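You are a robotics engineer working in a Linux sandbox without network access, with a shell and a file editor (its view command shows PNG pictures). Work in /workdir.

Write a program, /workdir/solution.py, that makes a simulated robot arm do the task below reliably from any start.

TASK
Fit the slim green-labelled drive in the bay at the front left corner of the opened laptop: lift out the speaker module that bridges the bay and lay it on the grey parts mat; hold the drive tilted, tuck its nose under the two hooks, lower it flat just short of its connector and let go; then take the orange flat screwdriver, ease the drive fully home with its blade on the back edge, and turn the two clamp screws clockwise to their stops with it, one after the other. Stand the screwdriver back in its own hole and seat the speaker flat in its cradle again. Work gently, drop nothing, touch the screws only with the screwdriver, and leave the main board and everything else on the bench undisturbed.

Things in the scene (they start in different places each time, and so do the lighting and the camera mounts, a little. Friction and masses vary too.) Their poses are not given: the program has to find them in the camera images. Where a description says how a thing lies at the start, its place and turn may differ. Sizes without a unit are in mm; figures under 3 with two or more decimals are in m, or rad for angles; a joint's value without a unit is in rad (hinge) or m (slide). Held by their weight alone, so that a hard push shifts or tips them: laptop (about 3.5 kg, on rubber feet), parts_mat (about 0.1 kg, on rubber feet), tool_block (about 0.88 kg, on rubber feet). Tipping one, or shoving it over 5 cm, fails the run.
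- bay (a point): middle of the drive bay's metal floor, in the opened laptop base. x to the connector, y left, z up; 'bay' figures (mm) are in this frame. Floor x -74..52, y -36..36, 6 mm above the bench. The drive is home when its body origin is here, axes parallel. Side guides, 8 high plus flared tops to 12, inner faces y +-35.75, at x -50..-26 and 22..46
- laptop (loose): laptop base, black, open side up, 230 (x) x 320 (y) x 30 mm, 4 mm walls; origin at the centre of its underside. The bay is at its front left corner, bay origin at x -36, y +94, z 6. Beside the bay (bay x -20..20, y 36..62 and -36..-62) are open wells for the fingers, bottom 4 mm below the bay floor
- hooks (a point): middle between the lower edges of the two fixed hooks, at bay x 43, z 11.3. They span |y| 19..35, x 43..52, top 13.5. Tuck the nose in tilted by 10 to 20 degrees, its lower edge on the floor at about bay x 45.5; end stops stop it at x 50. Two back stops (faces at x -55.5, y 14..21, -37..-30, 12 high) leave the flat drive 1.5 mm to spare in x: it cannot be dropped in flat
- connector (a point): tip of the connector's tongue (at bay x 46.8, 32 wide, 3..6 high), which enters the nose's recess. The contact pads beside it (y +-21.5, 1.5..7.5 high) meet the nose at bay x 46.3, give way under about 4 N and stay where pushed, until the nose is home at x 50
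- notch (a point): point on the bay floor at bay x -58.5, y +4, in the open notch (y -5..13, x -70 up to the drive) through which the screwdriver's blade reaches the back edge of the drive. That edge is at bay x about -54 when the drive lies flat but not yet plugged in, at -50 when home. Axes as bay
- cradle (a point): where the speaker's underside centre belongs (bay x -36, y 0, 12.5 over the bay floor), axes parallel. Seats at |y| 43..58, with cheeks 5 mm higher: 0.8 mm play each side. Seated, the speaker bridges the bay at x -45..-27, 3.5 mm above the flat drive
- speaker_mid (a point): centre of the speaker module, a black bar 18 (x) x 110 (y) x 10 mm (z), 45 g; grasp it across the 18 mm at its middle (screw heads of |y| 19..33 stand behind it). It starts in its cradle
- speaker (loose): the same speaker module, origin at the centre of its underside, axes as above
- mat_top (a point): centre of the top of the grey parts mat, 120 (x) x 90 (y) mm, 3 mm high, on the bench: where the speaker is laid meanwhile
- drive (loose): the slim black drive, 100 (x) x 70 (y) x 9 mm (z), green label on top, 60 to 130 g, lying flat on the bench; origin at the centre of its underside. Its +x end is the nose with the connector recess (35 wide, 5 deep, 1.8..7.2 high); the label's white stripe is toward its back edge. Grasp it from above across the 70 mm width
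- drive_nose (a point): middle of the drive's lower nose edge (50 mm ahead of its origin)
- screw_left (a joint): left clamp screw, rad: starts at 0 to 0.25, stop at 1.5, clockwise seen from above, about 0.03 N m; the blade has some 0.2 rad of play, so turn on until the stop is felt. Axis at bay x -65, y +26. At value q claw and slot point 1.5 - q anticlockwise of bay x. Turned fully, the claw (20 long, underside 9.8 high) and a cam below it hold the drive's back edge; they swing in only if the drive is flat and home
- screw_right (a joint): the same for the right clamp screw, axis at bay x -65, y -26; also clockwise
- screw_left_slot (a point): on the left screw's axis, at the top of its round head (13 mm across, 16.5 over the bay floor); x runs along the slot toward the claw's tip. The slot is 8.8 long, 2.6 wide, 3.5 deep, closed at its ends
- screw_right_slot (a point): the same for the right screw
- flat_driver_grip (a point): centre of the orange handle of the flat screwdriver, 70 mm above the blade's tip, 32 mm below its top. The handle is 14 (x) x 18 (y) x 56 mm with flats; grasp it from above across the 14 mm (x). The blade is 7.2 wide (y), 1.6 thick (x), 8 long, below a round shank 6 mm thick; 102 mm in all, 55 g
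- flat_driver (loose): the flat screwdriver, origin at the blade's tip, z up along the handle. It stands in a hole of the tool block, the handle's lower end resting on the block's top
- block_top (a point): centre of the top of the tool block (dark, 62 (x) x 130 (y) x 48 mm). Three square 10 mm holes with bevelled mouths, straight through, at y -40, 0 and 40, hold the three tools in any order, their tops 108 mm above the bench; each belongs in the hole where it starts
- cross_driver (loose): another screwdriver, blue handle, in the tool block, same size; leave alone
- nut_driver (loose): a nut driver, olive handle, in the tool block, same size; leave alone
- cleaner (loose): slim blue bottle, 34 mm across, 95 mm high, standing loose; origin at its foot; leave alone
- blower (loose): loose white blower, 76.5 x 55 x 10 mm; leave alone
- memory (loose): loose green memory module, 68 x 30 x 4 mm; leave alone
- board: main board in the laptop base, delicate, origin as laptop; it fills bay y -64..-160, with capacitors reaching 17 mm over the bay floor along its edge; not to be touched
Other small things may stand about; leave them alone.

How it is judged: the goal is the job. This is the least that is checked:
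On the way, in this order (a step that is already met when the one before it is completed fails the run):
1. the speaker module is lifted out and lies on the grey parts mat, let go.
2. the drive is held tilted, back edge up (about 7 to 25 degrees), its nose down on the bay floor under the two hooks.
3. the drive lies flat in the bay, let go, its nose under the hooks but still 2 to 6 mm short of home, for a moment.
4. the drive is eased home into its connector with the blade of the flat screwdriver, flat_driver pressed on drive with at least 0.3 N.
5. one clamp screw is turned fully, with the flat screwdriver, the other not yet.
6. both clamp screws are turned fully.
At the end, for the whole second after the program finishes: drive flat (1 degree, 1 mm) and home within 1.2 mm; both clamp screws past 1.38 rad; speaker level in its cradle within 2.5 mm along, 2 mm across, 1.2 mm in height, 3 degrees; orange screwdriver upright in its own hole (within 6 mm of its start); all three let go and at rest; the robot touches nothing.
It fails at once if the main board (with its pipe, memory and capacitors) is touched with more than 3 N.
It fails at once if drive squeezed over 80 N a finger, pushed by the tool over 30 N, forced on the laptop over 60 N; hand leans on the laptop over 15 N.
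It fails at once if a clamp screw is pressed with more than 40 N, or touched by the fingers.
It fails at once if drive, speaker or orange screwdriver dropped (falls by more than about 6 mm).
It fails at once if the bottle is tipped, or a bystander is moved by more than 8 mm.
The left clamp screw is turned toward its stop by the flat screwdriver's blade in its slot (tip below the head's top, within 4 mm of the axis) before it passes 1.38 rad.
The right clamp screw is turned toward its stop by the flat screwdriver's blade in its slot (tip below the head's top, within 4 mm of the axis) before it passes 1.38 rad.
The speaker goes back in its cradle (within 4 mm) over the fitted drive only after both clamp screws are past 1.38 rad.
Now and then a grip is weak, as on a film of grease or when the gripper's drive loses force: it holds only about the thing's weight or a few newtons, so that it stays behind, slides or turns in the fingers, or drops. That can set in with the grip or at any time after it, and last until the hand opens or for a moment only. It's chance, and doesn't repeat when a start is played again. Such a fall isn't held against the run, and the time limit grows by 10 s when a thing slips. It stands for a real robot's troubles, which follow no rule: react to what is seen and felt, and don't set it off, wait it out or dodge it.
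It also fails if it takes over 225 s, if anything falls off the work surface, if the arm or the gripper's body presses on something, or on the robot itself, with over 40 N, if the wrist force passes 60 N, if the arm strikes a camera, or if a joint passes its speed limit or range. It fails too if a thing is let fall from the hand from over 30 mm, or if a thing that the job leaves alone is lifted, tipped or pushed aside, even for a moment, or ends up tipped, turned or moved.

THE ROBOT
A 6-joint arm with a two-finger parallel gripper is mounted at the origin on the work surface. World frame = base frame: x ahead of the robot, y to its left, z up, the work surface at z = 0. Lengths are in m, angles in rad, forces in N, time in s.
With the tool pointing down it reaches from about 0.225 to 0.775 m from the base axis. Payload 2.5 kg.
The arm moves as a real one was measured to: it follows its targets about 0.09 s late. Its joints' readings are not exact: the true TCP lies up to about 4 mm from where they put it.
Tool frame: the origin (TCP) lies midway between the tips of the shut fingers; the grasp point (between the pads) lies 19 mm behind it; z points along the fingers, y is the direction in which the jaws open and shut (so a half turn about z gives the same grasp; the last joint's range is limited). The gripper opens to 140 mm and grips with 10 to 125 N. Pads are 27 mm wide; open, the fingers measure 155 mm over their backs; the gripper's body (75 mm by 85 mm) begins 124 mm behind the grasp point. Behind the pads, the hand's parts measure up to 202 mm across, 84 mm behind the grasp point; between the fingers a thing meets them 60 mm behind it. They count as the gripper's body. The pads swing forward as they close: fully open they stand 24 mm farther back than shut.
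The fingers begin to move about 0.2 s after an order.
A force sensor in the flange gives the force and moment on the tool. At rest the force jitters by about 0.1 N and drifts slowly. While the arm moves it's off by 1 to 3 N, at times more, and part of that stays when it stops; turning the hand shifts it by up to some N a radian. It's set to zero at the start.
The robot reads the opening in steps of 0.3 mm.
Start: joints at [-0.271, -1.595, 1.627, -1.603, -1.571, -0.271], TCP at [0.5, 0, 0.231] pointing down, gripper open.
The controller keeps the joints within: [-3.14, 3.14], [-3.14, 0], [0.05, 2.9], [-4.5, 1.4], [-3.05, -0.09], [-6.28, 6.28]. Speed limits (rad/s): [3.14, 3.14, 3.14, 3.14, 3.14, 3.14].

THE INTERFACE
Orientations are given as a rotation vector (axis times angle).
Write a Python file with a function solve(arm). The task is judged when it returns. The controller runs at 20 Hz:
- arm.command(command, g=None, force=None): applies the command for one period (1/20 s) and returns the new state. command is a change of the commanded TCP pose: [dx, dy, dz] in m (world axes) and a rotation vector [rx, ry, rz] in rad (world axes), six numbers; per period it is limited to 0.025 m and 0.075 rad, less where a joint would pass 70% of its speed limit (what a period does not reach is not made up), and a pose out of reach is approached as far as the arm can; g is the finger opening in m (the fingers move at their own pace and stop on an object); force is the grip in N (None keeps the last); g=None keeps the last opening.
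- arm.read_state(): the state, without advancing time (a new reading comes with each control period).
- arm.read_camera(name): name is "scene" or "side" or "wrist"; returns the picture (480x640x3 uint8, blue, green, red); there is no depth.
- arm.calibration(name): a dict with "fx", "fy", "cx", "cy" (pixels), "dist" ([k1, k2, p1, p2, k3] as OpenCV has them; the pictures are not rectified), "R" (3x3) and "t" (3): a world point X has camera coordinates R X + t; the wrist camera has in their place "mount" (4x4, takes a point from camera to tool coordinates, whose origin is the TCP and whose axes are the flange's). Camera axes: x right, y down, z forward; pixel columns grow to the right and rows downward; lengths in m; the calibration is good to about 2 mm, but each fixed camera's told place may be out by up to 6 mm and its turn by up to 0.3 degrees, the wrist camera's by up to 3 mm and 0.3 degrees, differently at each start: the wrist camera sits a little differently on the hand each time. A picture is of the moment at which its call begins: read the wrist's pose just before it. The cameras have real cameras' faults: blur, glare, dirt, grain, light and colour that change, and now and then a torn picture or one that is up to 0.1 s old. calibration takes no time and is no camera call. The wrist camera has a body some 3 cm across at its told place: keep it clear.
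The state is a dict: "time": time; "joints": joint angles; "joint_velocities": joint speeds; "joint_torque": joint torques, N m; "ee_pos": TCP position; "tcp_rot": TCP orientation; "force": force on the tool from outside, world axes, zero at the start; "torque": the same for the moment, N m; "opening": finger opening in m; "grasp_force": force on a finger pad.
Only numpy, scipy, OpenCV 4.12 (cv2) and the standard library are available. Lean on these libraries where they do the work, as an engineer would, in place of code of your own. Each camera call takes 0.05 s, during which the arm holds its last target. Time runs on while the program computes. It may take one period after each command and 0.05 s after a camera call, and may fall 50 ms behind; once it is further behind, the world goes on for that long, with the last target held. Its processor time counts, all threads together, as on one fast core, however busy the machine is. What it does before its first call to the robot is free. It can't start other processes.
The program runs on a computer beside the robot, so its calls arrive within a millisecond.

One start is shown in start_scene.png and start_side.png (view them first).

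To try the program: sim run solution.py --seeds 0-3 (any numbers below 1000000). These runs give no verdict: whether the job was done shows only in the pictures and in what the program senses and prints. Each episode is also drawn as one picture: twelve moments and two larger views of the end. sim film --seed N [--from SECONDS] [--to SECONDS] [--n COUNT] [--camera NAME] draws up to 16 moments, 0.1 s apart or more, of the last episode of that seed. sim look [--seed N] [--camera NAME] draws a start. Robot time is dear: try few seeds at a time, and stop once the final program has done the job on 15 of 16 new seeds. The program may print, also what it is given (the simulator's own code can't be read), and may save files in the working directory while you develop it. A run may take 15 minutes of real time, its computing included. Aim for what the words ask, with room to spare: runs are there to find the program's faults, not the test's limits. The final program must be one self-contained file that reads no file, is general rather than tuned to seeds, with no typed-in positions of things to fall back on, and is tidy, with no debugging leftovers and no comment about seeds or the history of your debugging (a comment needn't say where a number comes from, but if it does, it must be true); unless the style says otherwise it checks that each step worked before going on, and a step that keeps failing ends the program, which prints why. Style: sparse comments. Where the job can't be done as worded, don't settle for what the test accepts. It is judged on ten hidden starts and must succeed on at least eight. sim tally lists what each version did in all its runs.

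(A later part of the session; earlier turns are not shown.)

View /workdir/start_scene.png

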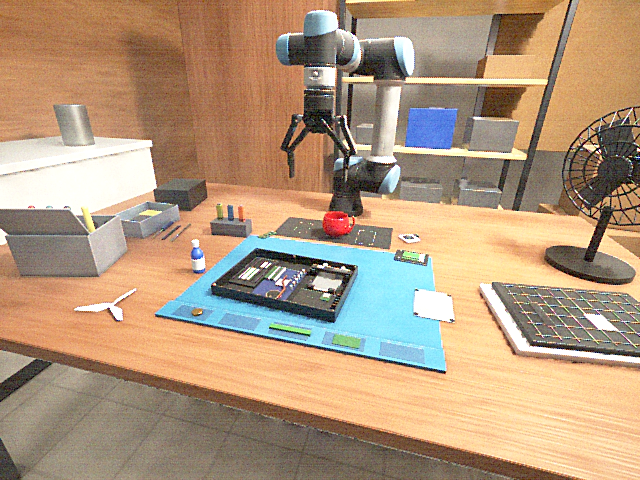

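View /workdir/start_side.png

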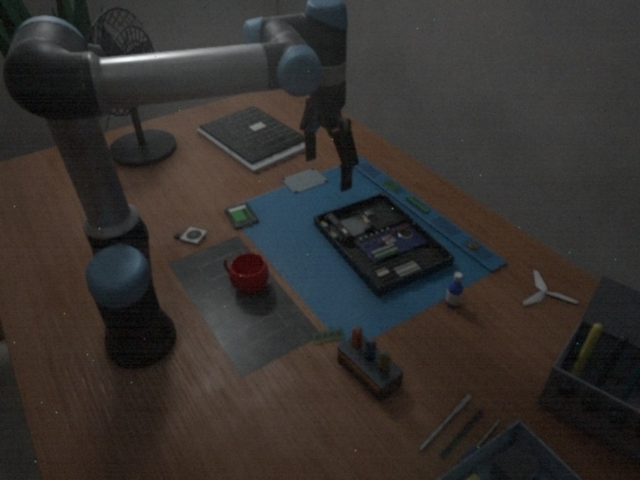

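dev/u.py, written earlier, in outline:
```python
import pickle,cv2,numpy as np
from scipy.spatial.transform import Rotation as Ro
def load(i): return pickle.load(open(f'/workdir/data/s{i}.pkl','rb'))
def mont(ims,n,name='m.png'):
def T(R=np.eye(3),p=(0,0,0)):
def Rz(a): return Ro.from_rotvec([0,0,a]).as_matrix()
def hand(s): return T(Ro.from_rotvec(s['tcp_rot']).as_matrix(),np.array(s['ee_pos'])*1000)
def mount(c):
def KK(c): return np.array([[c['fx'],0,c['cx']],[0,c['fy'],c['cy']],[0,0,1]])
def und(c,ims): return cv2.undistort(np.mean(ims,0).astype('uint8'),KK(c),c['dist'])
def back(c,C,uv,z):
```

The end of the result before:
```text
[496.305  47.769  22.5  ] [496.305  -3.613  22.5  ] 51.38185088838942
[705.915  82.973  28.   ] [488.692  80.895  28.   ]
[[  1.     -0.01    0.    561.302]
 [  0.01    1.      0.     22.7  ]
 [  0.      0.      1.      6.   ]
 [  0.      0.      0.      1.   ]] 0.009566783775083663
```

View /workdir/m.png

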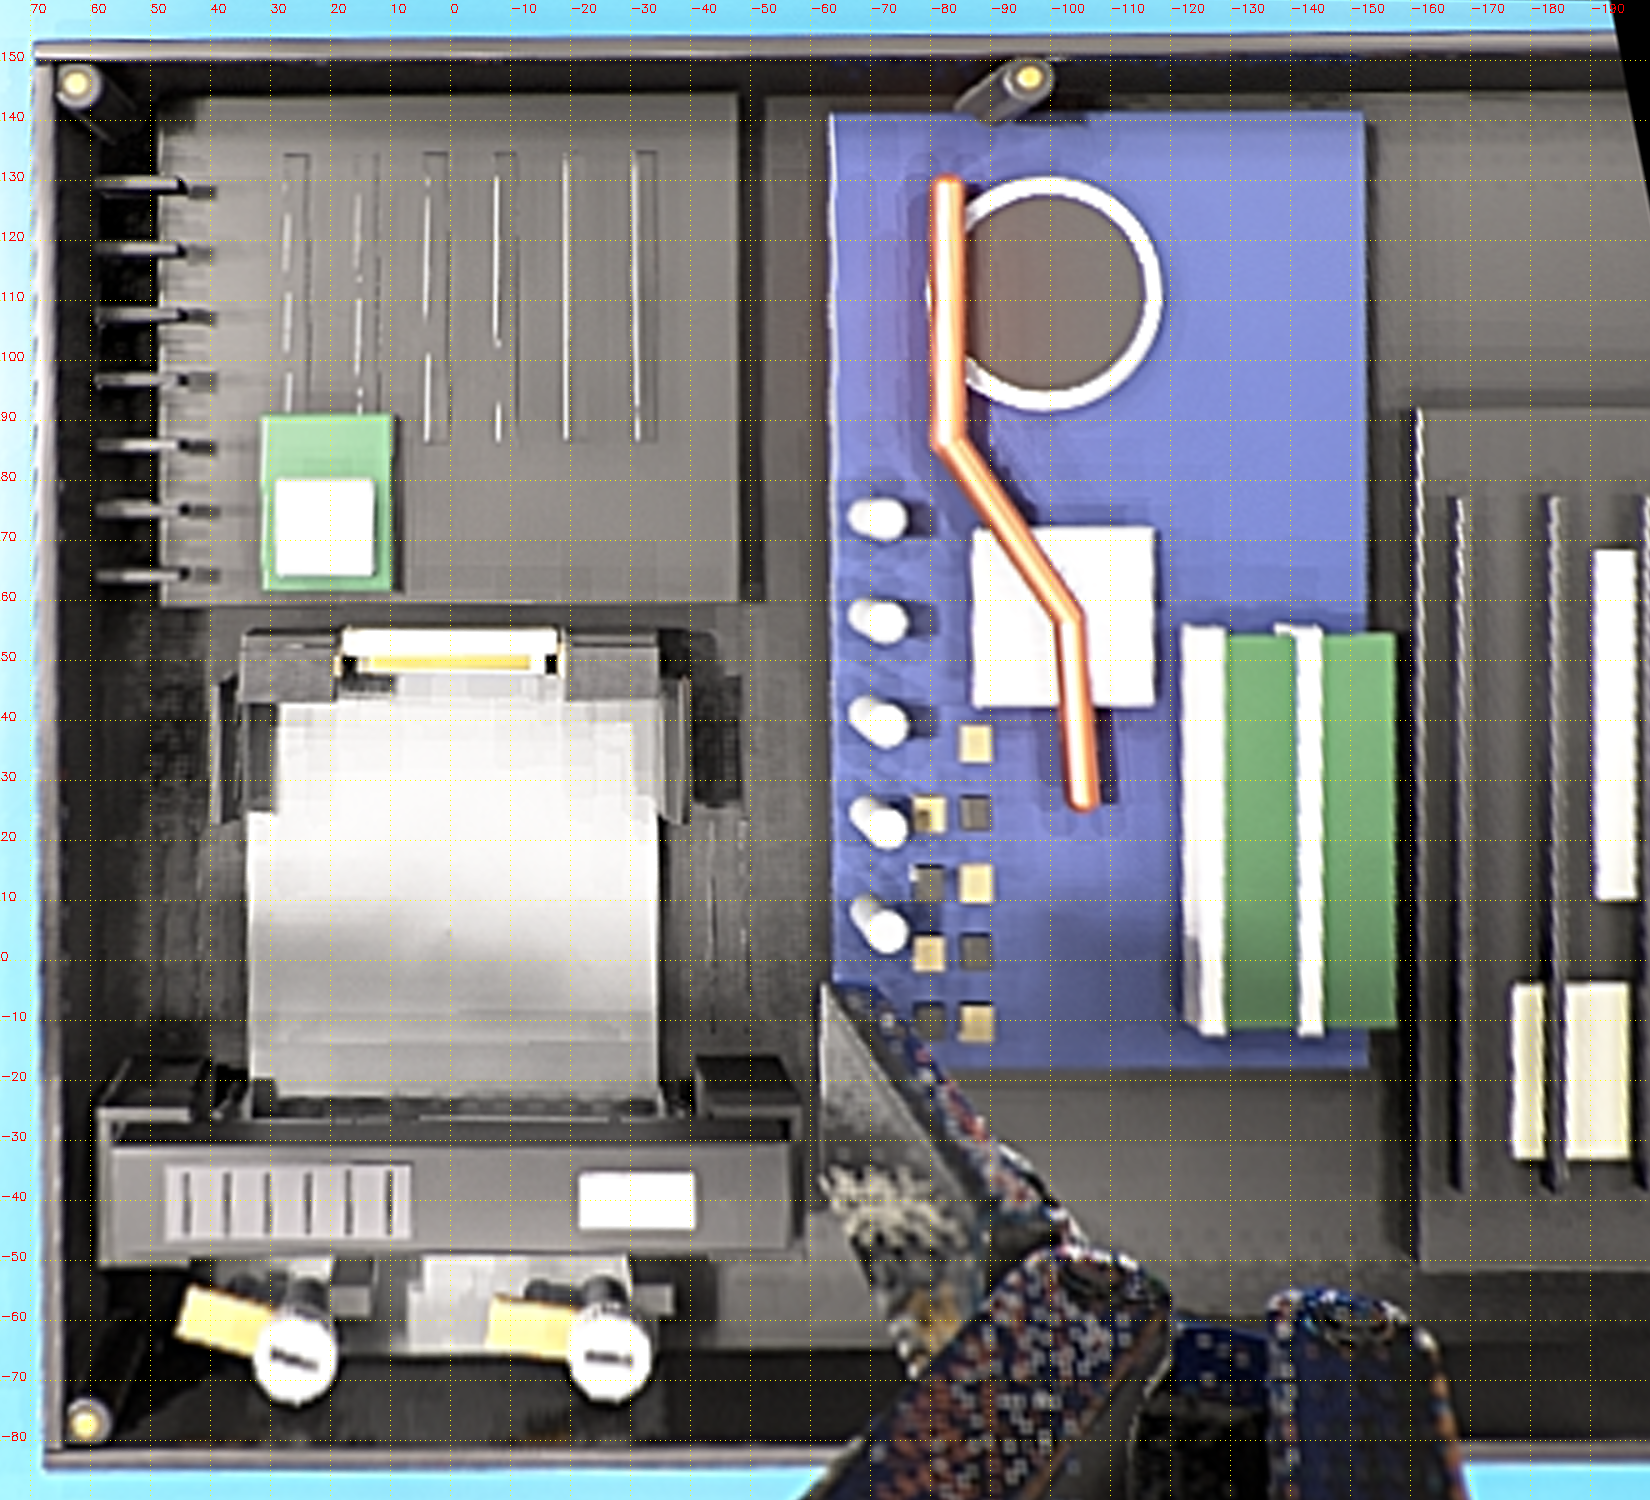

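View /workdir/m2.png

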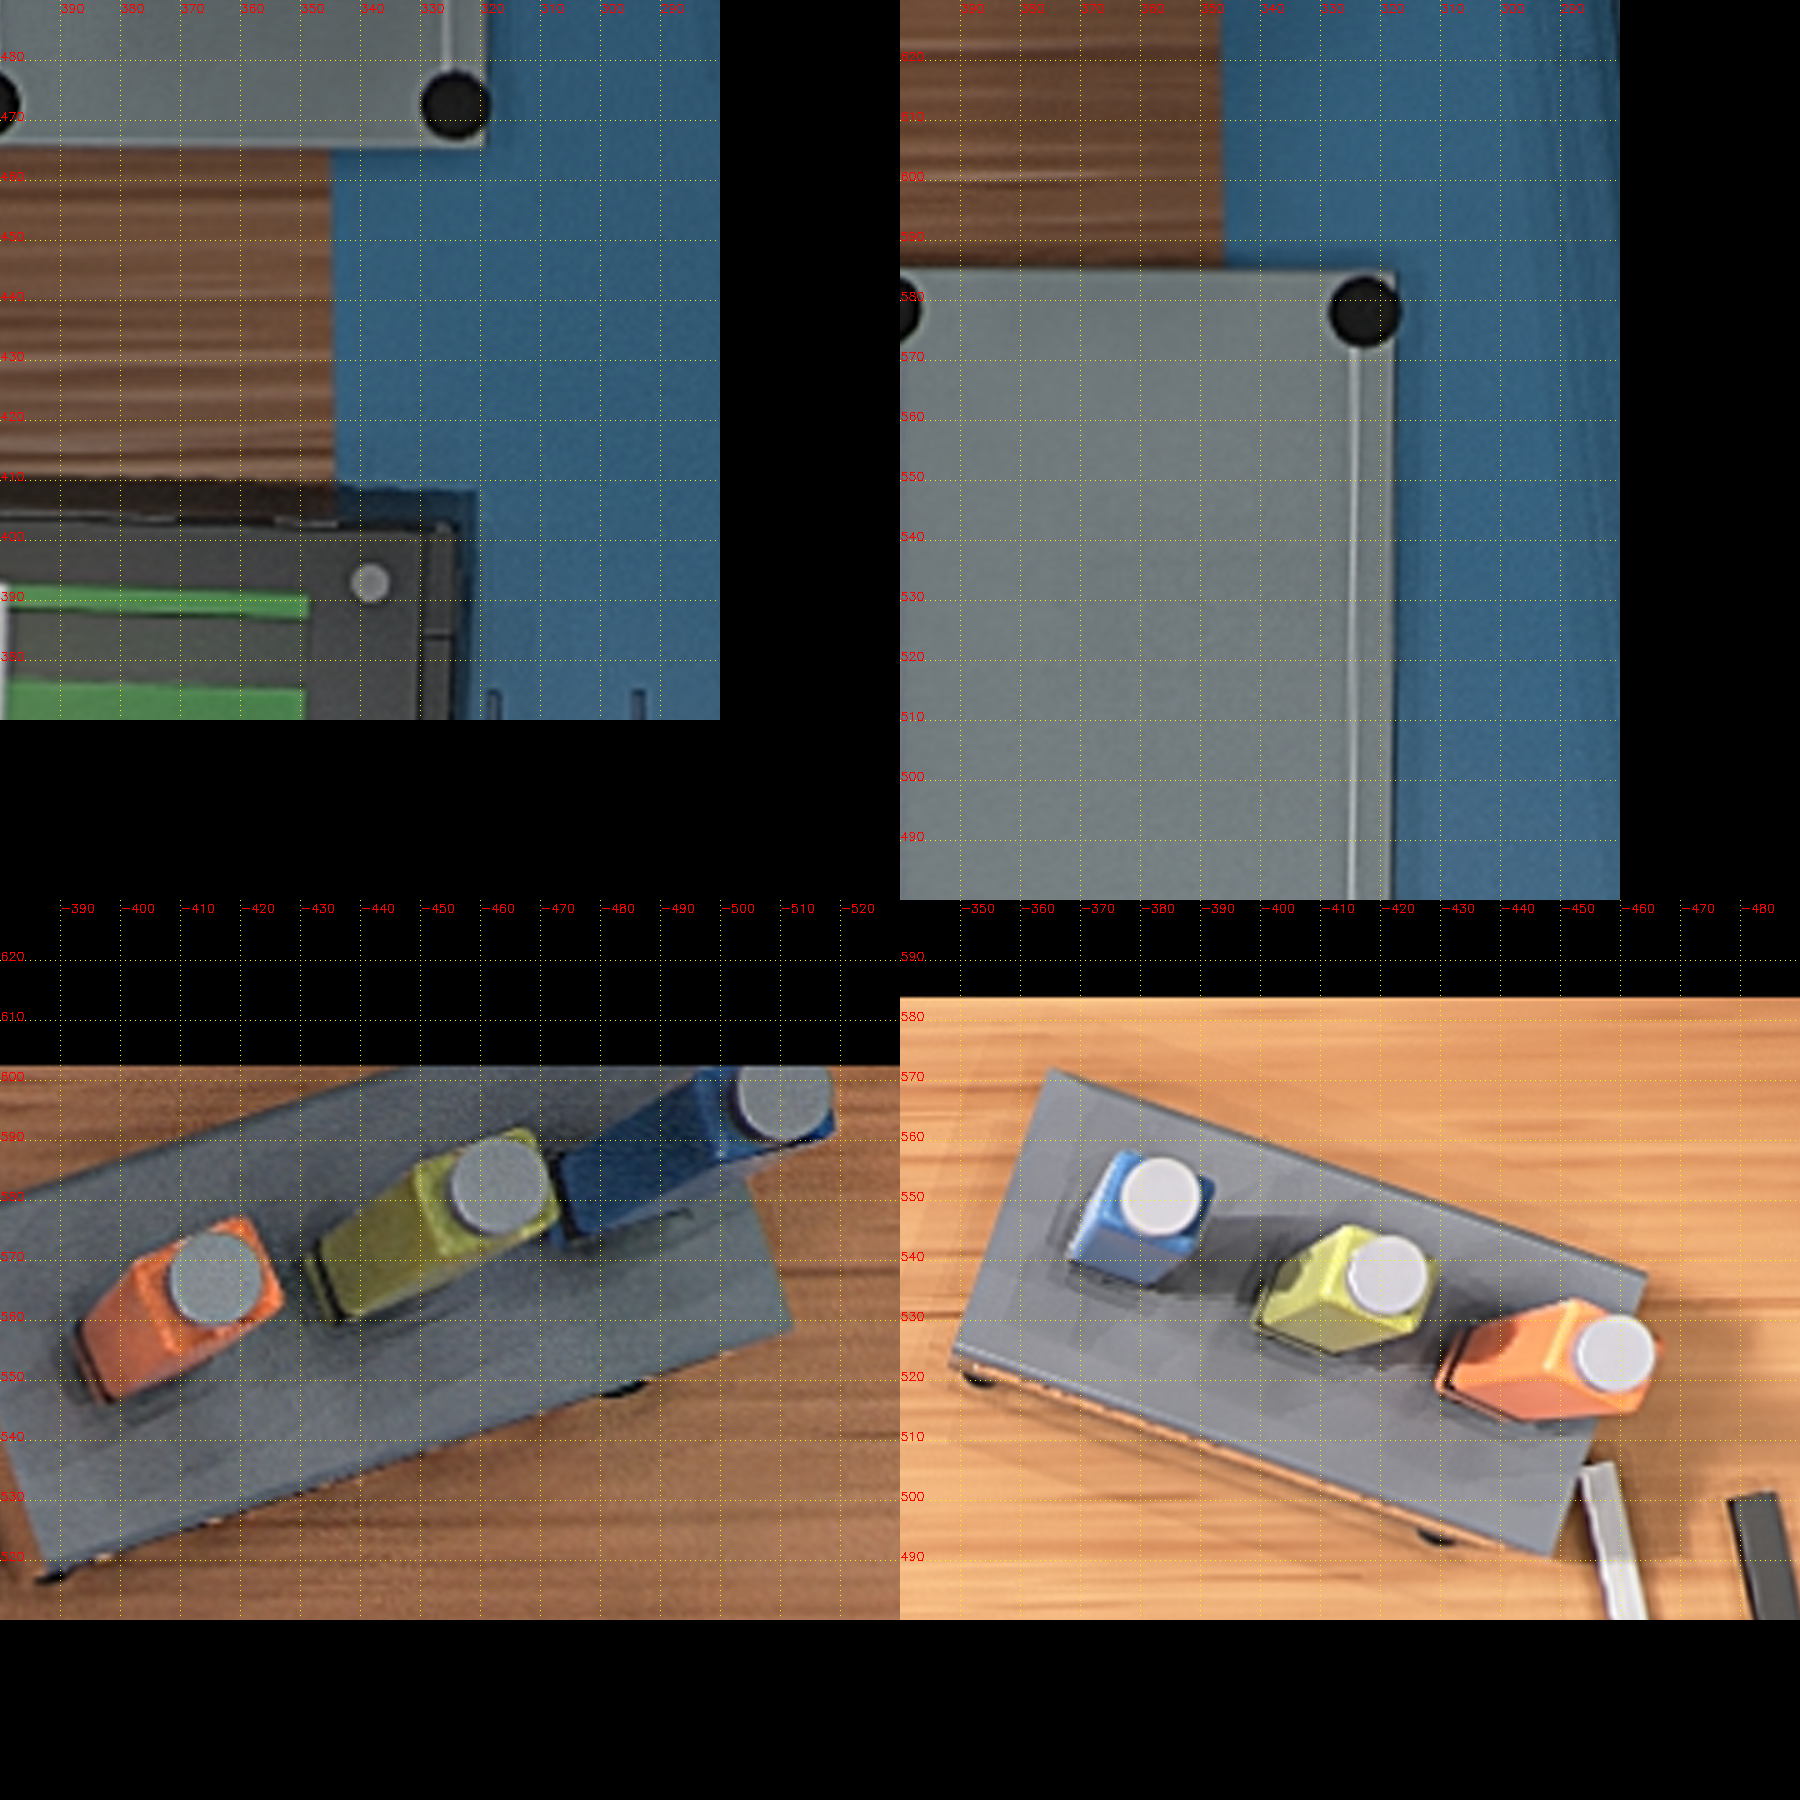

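```bash
cd /workdir/dev; python3 -c "
from u import *
c,s=load(0)
st,ims=s[5]; im=und(c,ims); C=hand(st)@mount(c)
F=T(Rz(np.radians(-92)),[369,375.3,0])
o=[rect(c,cv2.convertScaleAbs(im,alpha=1.5),C,F,9,-60,60,-45,45,8,10)]
c,s=load(3)
st,ims=s[0]; im=und(c,ims); C=hand(st)@mount(c)
F=T(Rz(.0096),[561.3,22.7,6])
o+=[rect(c,im,C,F,14,-90,160,-265,-100,4,10)]
mont(o,2)
for i in range(4):
  c,s=load(i); ims=[cv2.cvtColor(x,6).astype('f4') for x in s[8][1]]
  print([cv2.phaseCorrelate(ims[0],x)[0] for x in ims[1:]],[np.std(ims[0]-x) for x in ims[1:]],[x.mean() for x in ims])
"
```

View /workdir/m.png

```text
[(0.004035970550489765, 0.008153044058104797), (-0.0011968308232894742, 0.015173129744596281)] [np.float32(5.7162695), np.float32(5.7539716)] [np.float32(73.96905), np.float32(74.01125), np.float32(74.04654)]
[(-0.006302353905880409, 0.0012663612093604115), (-0.009343195461553933, 0.014882549834482006)] [np.float32(4.1803126), np.float32(4.22871)] [np.float32(86.62482), np.float32(86.63345), np.float32(86.63189)]
[(-0.00539024401257393, 0.016863855146510787), (-0.015040236539277885, 0.0322120810297406)] [np.float32(3.6409228), np.float32(3.7053206)] [np.float32(112.38979), np.float32(112.3949), np.float32(112.390335)]
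[(-0.002960813841639265, 0.012368457354654083), (-0.004419886391303862, 0.013274852875866827)] [np.float32(4.64239), np.float32(4.0173025)] [np.float32(156.57112), np.float32(157.59935), np.float32(157.16023)]
```

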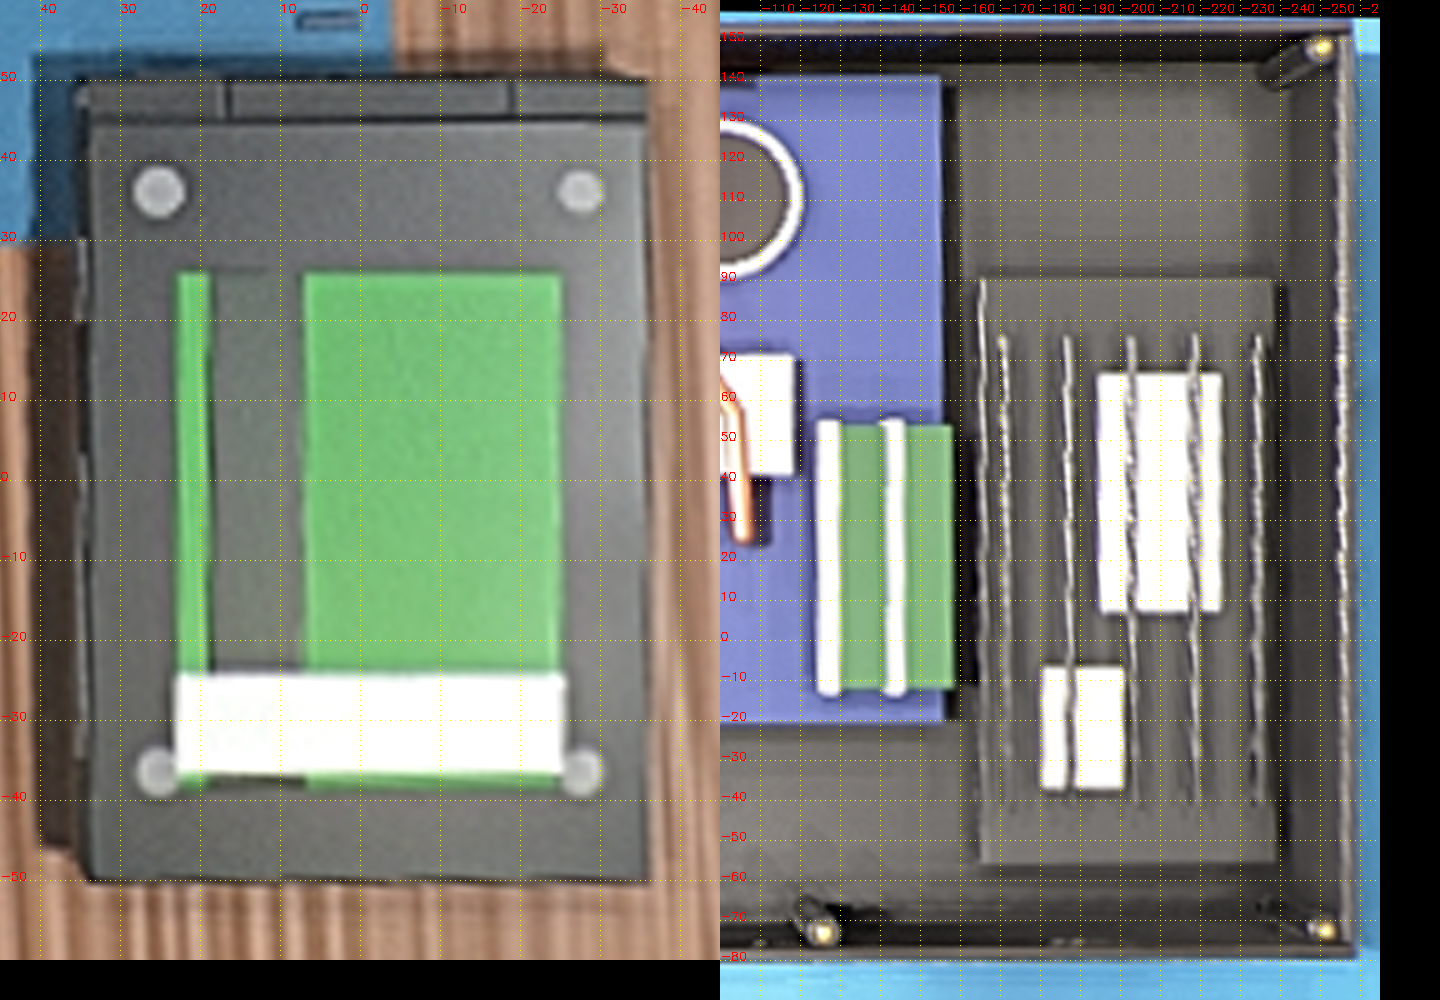

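```bash
cd /workdir/dev; cat > vis.py <<'E'
import cv2
import numpy as np
from scipy.optimize import least_squares
from scipy.spatial.transform import Rotation

cv2.setNumThreads(1)
LIGHT, GREY, GREEN = range(3)


def pose(p=(0, 0, 0), yaw=0.0, pitch=0.0):
    m = np.eye(4)
    m[:3, :3] = Rotation.from_euler("ZY", [yaw, pitch]).as_matrix()
    m[:3, 3] = p
    return m


def nudge(v):
    m = np.eye(4)
    m[:3, :3] = Rotation.from_rotvec(v[3:]).as_matrix()
    m[:3, 3] = v[:3]
    return m


def apply(m, p):
    return np.asarray(p, float) @ m[:3, :3].T + m[:3, 3]


inv = np.linalg.inv


def yaw_of(m):
    return np.arctan2(m[1, 0], m[0, 0])


def wrap(a, period=2 * np.pi):
    return (a + period / 2) % period - period / 2


# A model is an array of edge points: position, direction in which the channel falls, channel.
def disc(x, y, z, r, sign=1, channel=LIGHT):
    a = np.linspace(0, 2 * np.pi, 2 * max(6, int(1.6 * r)), endpoint=False)
    n = np.c_[np.cos(a), np.sin(a), 0 * a]
    return np.c_[[x, y, z] + r * n, sign * n, 0 * a + channel]


def box(x0, x1, y0, y1, z, sign=1, channel=LIGHT, sides="xXyY", step=2.5):
    def run(a, b):
        n = max(2, round((b - a) / step))
        return np.linspace(a, b, n + 2)[1:-1]
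    edges = {"x": [(x0, y, z, -sign, 0, 0, channel) for y in run(y0, y1)],
             "X": [(x1, y, z, sign, 0, 0, channel) for y in run(y0, y1)],
             "y": [(x, y0, z, 0, -sign, 0, channel) for x in run(x0, x1)],
             "Y": [(x, y1, z, 0, sign, 0, channel) for x in run(x0, x1)]}
    return np.vstack([edges[s] for s in sides]).astype(float)


def moved(model, m):
    return np.c_[apply(m, model[:, :3]), model[:, 3:6] @ m[:3, :3].T, model[:, 6]]


class Camera:
    def __init__(self, cal):
        self.K = np.array([[cal["fx"], 0, cal["cx"]], [0, cal["fy"], cal["cy"]], [0, 0, 1]])
        self.maps = cv2.initUndistortRectifyMap(self.K, np.array(cal["dist"]), None, self.K, (640, 480), cv2.CV_32FC1)
        self.told = np.array(cal["mount"], float)
        self.told[:3, 3] *= 1000
        self.mount = self.told.copy()

    def pixels(self, p):
        return p[..., :2] / p[..., 2:] * self.K[[0, 1], [0, 1]] + self.K[:2, 2]


class View:
    def __init__(self, cam, frames, hand, opening):
        self.cam, self.hand = cam, hand
        self.bgr = cv2.remap(np.mean(frames, 0, dtype=np.float32), *cam.maps, cv2.INTER_CUBIC, borderMode=cv2.BORDER_REPLICATE)
        b, g, r = cv2.split(cv2.GaussianBlur(self.bgr, (0, 0), 0.7))
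        chroma = np.maximum(np.maximum(b, g), r) - np.minimum(np.minimum(b, g), r)
        self.channels = cv2.merge([0.114 * b + 0.587 * g + 0.299 * r, -chroma, g - (b + r) / 2])
        self.clear = np.zeros((480, 640), np.uint8)
        self.clear[4:-4, 4:-4] = 1
        h = opening / 2
        tip = -24 * (opening / 140) ** 2.3
        for s in (-1, 1):
            finger = [(x, s * y, z) for x in (-18, 18) for y, z in
                      ((h - 4, tip + 2), (h + 12, tip + 2), (h - 4, tip - 65), (h + 36, tip - 60), (0, -135), (h + 45, -125))]
            cv2.fillConvexPoly(self.clear, cv2.convexHull(cam.pixels(apply(inv(cam.mount), finger)).astype(np.int32)), 0)
        self.clear[430:] = 0

    def to_camera(self):
        return inv(self.hand @ self.cam.mount)

    def project(self, p):
        return self.cam.pixels(apply(self.to_camera(), p))

    def sample(self, image, uv, how=cv2.INTER_LINEAR):
        uv = uv.astype(np.float32)
        return cv2.remap(image, uv[..., 0], uv[..., 1], how)

    def edges(self, model, at, reach):
        """Indices of the model points found within reach, their pixels, the edge normals there, and how many were in sight."""
        m = moved(model, at)
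        t = np.linspace(-1, 1, 25) * (reach + 0.6)
        uv = self.project(m[:, None, :3] + t[:, None] * m[:, None, 3:6])
        rows = np.arange(len(m))
        profile = self.sample(self.channels, uv, cv2.INTER_CUBIC)[rows, :, m[:, 6].astype(int)]
        fall = (profile[:, :-2] - profile[:, 2:]) / (t[2] - t[0])
        k = np.argmax(fall * (1 - 0.5 * (t[1:-1] / t[-1]) ** 2), 1)
        inside = (k > 0) & (k < fall.shape[1] - 1)
        weight = np.clip(fall - 0.5 * fall[rows, k][:, None], 0, None)
        lobe = np.cumsum(weight == 0, 1)
        weight *= lobe == lobe[rows, k][:, None]
        found = m[:, :3] + (weight @ t[1:-1] / (weight.sum(1) + 1e-9))[:, None] * m[:, 3:6]
        in_sight = self.sample(self.clear, uv, cv2.INTER_NEAREST).all(1)
        ok = np.flatnonzero(in_sight & inside & (fall[rows, k] > 3))
        pixel = self.project(found)
        along = self.project(found + np.cross(m[:, 3:6], at[:3, 2])) - pixel
        normal = along[:, ::-1] * (1, -1) / np.linalg.norm(along, axis=1, keepdims=True)
        return ok, pixel[ok], normal[ok], in_sight.sum()

    def search(self, model, centre, span, yaws, cell=2.0):
        """Best match of a level model within span of centre: (score, pose)."""
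        z = np.median(model[:, 2])
        r = int(np.abs(np.linalg.norm(model[:, :2], axis=1)).max() / cell) + 2
        n = int(span / cell) + r
        grid = pose([centre[0], centre[1], centre[2] + z]) @ np.array([[cell, 0, -n * cell], [0, cell, -n * cell], [0, 0, 0], [0, 0, 1]])
        warp = self.cam.K @ (self.to_camera() @ grid)[:3]
        size = (2 * n + 1,) * 2
        used = np.unique(model[:, 6]).astype(int)
        clear = cv2.erode(cv2.warpPerspective(self.clear, warp, size, flags=cv2.WARP_INVERSE_MAP), None)
        fields = []
        for c in used:
            top = cv2.warpPerspective(self.channels[..., c].copy(), warp, size, flags=cv2.WARP_INVERSE_MAP | cv2.INTER_LINEAR)
            top = cv2.GaussianBlur(top, (0, 0), 0.7)
            gx, gy = cv2.Sobel(top, -1, 1, 0, scale=1 / 8), cv2.Sobel(top, -1, 0, 1, scale=1 / 8)
            gain = clear / (np.hypot(gx, gy) + 4)
            fields.append((-gx * gain - 1j * gy * gain).astype(np.complex64))
        from scipy import fft
        shape = (fft.next_fast_len(size[0]),) * 2
        spectra = [fft.fft2(f, shape) for f in fields]
        best = (-1, None)
        for yaw in yaws:
            m = moved(model, pose(yaw=yaw))
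            ij = np.round(m[:, :2] / cell).astype(int) + r
            total = 0
            for c, spectrum in zip(used, spectra):
                stamp, k = np.zeros(shape, np.complex64), m[:, 6] == c
                np.add.at(stamp, (ij[k, 1], ij[k, 0]), m[k, 3] + 1j * m[k, 4])
                total = total + spectrum * fft.fft2(stamp).conj()
            score = fft.ifft2(total).real[:size[0] - 2 * r, :size[0] - 2 * r] / len(m)
            j, i = np.unravel_index(score.argmax(), score.shape)
            if score[j, i] > best[0]:
                best = (score[j, i], pose([centre[0] + (i + r - n) * cell, centre[1] + (j + r - n) * cell, centre[2]], yaw))
        return best


LEVEL = (50, 50, 3, 1e-3, 1e-3, 1)


def fit(views, model, at, reaches=(4, 2, 1.2), spread=LEVEL, calibrate=False):
    """Pose that puts the model's edges on those in the views, and the share of the edges in sight that agree."""
    cam = views[0].cam
    sigma = np.r_[spread, (2, 2, 2, 0.004, 0.004, 0.004) if calibrate else ()]
    x = np.zeros(len(sigma))

    def misfit(x):
        v = x * sigma
        mount = cam.told @ nudge(v[6:]) if calibrate else cam.mount
        body = at @ nudge(v[:6])
        return np.concatenate([np.sum((cam.pixels(apply(inv(view.hand @ mount) @ body, model[ok, :3])) - pixel) * normal, 1)
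                               for view, (ok, pixel, normal, _) in zip(views, found)])

    def cost(x, scale):
        e = misfit(x) / scale
        return np.r_[np.sign(e) * np.sqrt(np.log1p(e * e)), x]

    for reach in reaches:
        found = [view.edges(model, at @ nudge((x * sigma)[:6]), reach) for view in views]
        x = least_squares(cost, x, args=(0.4 * reach,), method="lm", max_nfev=8 * len(x), ftol=1e-4).x
        if calibrate:
            cam.mount = cam.told @ nudge((x * sigma)[6:])
    in_sight = max(sum(f[3] for f in found), 0.4 * len(model))
    return at @ nudge((x * sigma)[:6]), np.sum(np.abs(misfit(x)) < 0.8) / in_sight
E
cat > models0.py <<'E'
from vis import *
# (kind, params, kwargs)
LAP=[('d',[-65,26,16.5,6.5],{}),('d',[-65,-26,16.5,6.5],{}),
 ('d',[-72,59,22,1.8],{}),('d',[144,59,22,1.8],{}),('d',[144,-94,22,1.8],{}),('d',[144,-247,22,1.8],{}),('d',[-72,-247,22,1.8],{}),('d',[-72,-124,22,1.8],{}),
 ('b',[64,80,13,29,8],{}),('b',[62,91,10,31.5,6],dict(channel=GREEN)),
 ('d',[111,-99,12,16.5],dict(sign=-1)),('d',[111,-99,12,19.5],{}),
 ('b',[42,72,-119,-89,8],{}),('b',[-19,143,-156,-64,2],dict(channel=GREY,sign=-1,step=6,sides='xXY')),
 ('b',[7,67,-227,-197,8],dict(step=4)),('b',[-37,-7,-202,-182,8],dict(step=4)),
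 ('b',[-12,55,-144,-140,9],dict(step=5,sides='yY')),
 ('b',[-79,151,-254,66,24],dict(sign=-1,step=12))]
LAP+=[('d',[-12+17*k,-70,17,3.5],{}) for k in range(6)]
LAP+=[('b',[x-3,x+3,y-2.5,y+2.5,4],{}) for x,y in((36,-90),(13,-90),(-11,-90),(24,-82),(1,-82))]
SPK=[('b',[-4.5,4.5,-39,-21,10],{}),('b',[-6,6,6,46,10],{})]
DRV=[('d',[x,y,9,3],{}) for x in(36,-36) for y in (26,-26)]+[('b',[-36.5,-24.3,-24,24,9],{}),('b',[-24,26,-24,8,9],dict(sides='XyY')),('b',[-24,26,19.7,24,9],dict(sides='yY')),('b',[-50,50,-35,35,9],dict(channel=GREY,step=6))]
MAT=[('d',[x,y,3,6],dict(sign=-1)) for x in(53,-53) for y in (40,-40)]+[('b',[-60,60,-45,45,3],dict(channel=GREY,step=8))]
BLK=[('b',[-31,31,-65,65,48],dict(channel=GREY,step=5))]
CAP=[('d',[0,0,108,6.5],dict(channel=GREY))]
def build(L): return np.vstack([(disc if k=='d' else box)(*p,**kw) for k,p,kw in L])
E
cat > t1.py <<'E'
from u import load,mont,hand
from models0 import *
import time
np.set_printoptions(precision=3,suppress=True,linewidth=160)
def draw(v,model,at,im=None):
    im=np.clip(v.bgr*(0.6+0.4*v.clear[...,None]),0,255).astype('uint8') if im is None else im
    for p in v.project(apply(at,model[:,:3])): cv2.circle(im,tuple(np.round(p).astype(int).tolist()),0,(0,0,255),-1)
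    return im
if __name__=='__main__':
  out=[]
  for i in range(4):
    c,s=load(i); cam=Camera(c)
    V=[View(cam,ims,hand(st),st['opening']*1000) for st,ims in s]
    t=time.time(); lap=build(LAP)
    sc,at=V[0].search(lap,[550,90,6],200,np.radians(np.arange(-30,30,2)),3); t1=time.time()
    at,q=fit(V[:1],lap,at); print(i,sc,q,at[:3,3],yaw_of(at),t1-t,time.time()-t1)
    out.append(draw(V[0],lap,at)); t=time.time()
    at,q=fit(V[7:],lap,at,(6,3,1.5,1.2),(50,50,3,.005,.005,1),True); print(q,at[:3,3],yaw_of(at),time.time()-t,(cam.mount-cam.told)[:3,3],Rotation.from_matrix((inv(cam.told)@cam.mount)[:3,:3]).as_rotvec(degrees=True))
    im=None
    for nm,L,yaws in(('drv',DRV,np.arange(0,360,6)),('mat',MAT,np.arange(0,180,5))):
        t=time.time();m=build(L);sc,at=V[3].search(m,[480,320,0],230,np.radians(yaws));t1=time.time()
        at,q=fit(V[3:4],m,at); print(nm,sc,q,at[:3,3],yaw_of(at),t1-t); im=draw(V[3],m,at,im)
    out.append(im)
    m=build(BLK);sc,at=V[1].search(m,[500,-350,0],230,np.radians(np.arange(-90,90,4)))
    at,q=fit(V[1:2],m,at); print('blk',sc,q,at[:3,3],yaw_of(at)); out.append(draw(V[1],m,at))
  mont(out,3)
E
OMP_NUM_THREADS=1 python3 t1.py
```

View /workdir/m.png

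```text
0 0.506891 0.5324074074074074 [558.832 202.525   9.625] 0.11576488642556079 0.09379816055297852 0.01810288429260254
0.4236652236652237 [561.688 200.735   9.313] 0.10801235032990378 0.18817663192749023 [ 0.63   1.561 -0.129] [-0.055  0.181  0.581]
drv 0.5877924 0.7449392712550608 [367.432 372.299  -2.427] -1.6156870243345198 0.10552334785461426
mat 0.7934745 1.0 [526.198 358.995   0.695] -0.013932041468905728 0.06758713722229004
blk 0.6740384 0.9605263157894737 [ 566.671 -444.09     4.181] 0.3080925197800128
1 0.60658723 0.6294706723891274 [530.54   -8.285   9.253] 0.029902913824794968 0.0963137149810791 0.023088693618774414
0.5022222222222222 [530.401  -8.493   9.123] 0.02438468301567485 0.15027785301208496 [-1.365  1.046 -0.06 ] [ 0.134 -0.102  0.298]
drv 0.6969665 0.9254385964912281 [684.654 232.203   3.992] -1.427623019749358 0.10201191902160645
mat 0.8182946 1.0 [496.7   372.41    1.747] 0.19030431820106222 0.0671844482421875
blk 0.41595468 0.5 [ 615.527 -233.779    0.   ] -1.5440628897010615
2 0.53499705 0.5707070707070707 [599.137  43.871   5.725] -0.09569214293468847 0.09353303909301758 0.026680469512939453
0.4508279824264954 [600.585  45.941   7.079] -0.10051149021349759 0.17949724197387695 [1.951 0.832 0.603] [-0.18  -0.262  0.244]
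drv 0.79870117 0.9109311740890689 [622.34  230.411   1.517] 2.919368682291106 0.10777020454406738
mat 0.3436763 0.3709677419354839 [553.666 509.648   1.604] 1.6926472619371735 0.06927037239074707
blk 0.76399815 0.9868421052631579 [ 500.381 -303.336    0.622] -0.013877496871989988
3 0.5676489 0.59375 [561.629  21.461   5.507] 0.007761073145005197 0.09345436096191406 0.020859479904174805
0.43070510593956235 [558.229  19.853   6.658] 0.0030689675163048905 0.2340991497039795 [-2.623  3.551  0.527] [-0.198 -0.102  0.421]
drv 0.82043 0.8987854251012146 [541.39  302.959   1.912] -1.6867949655286274 0.10388922691345215
mat 0.44665402 1.0 [375.594 276.966  -1.15 ] 0.04493755761783351 0.06654739379882812
blk 0.8495122 0.8421052631578947 [ 534.196 -423.134    2.508] -0.33935908213208466
```

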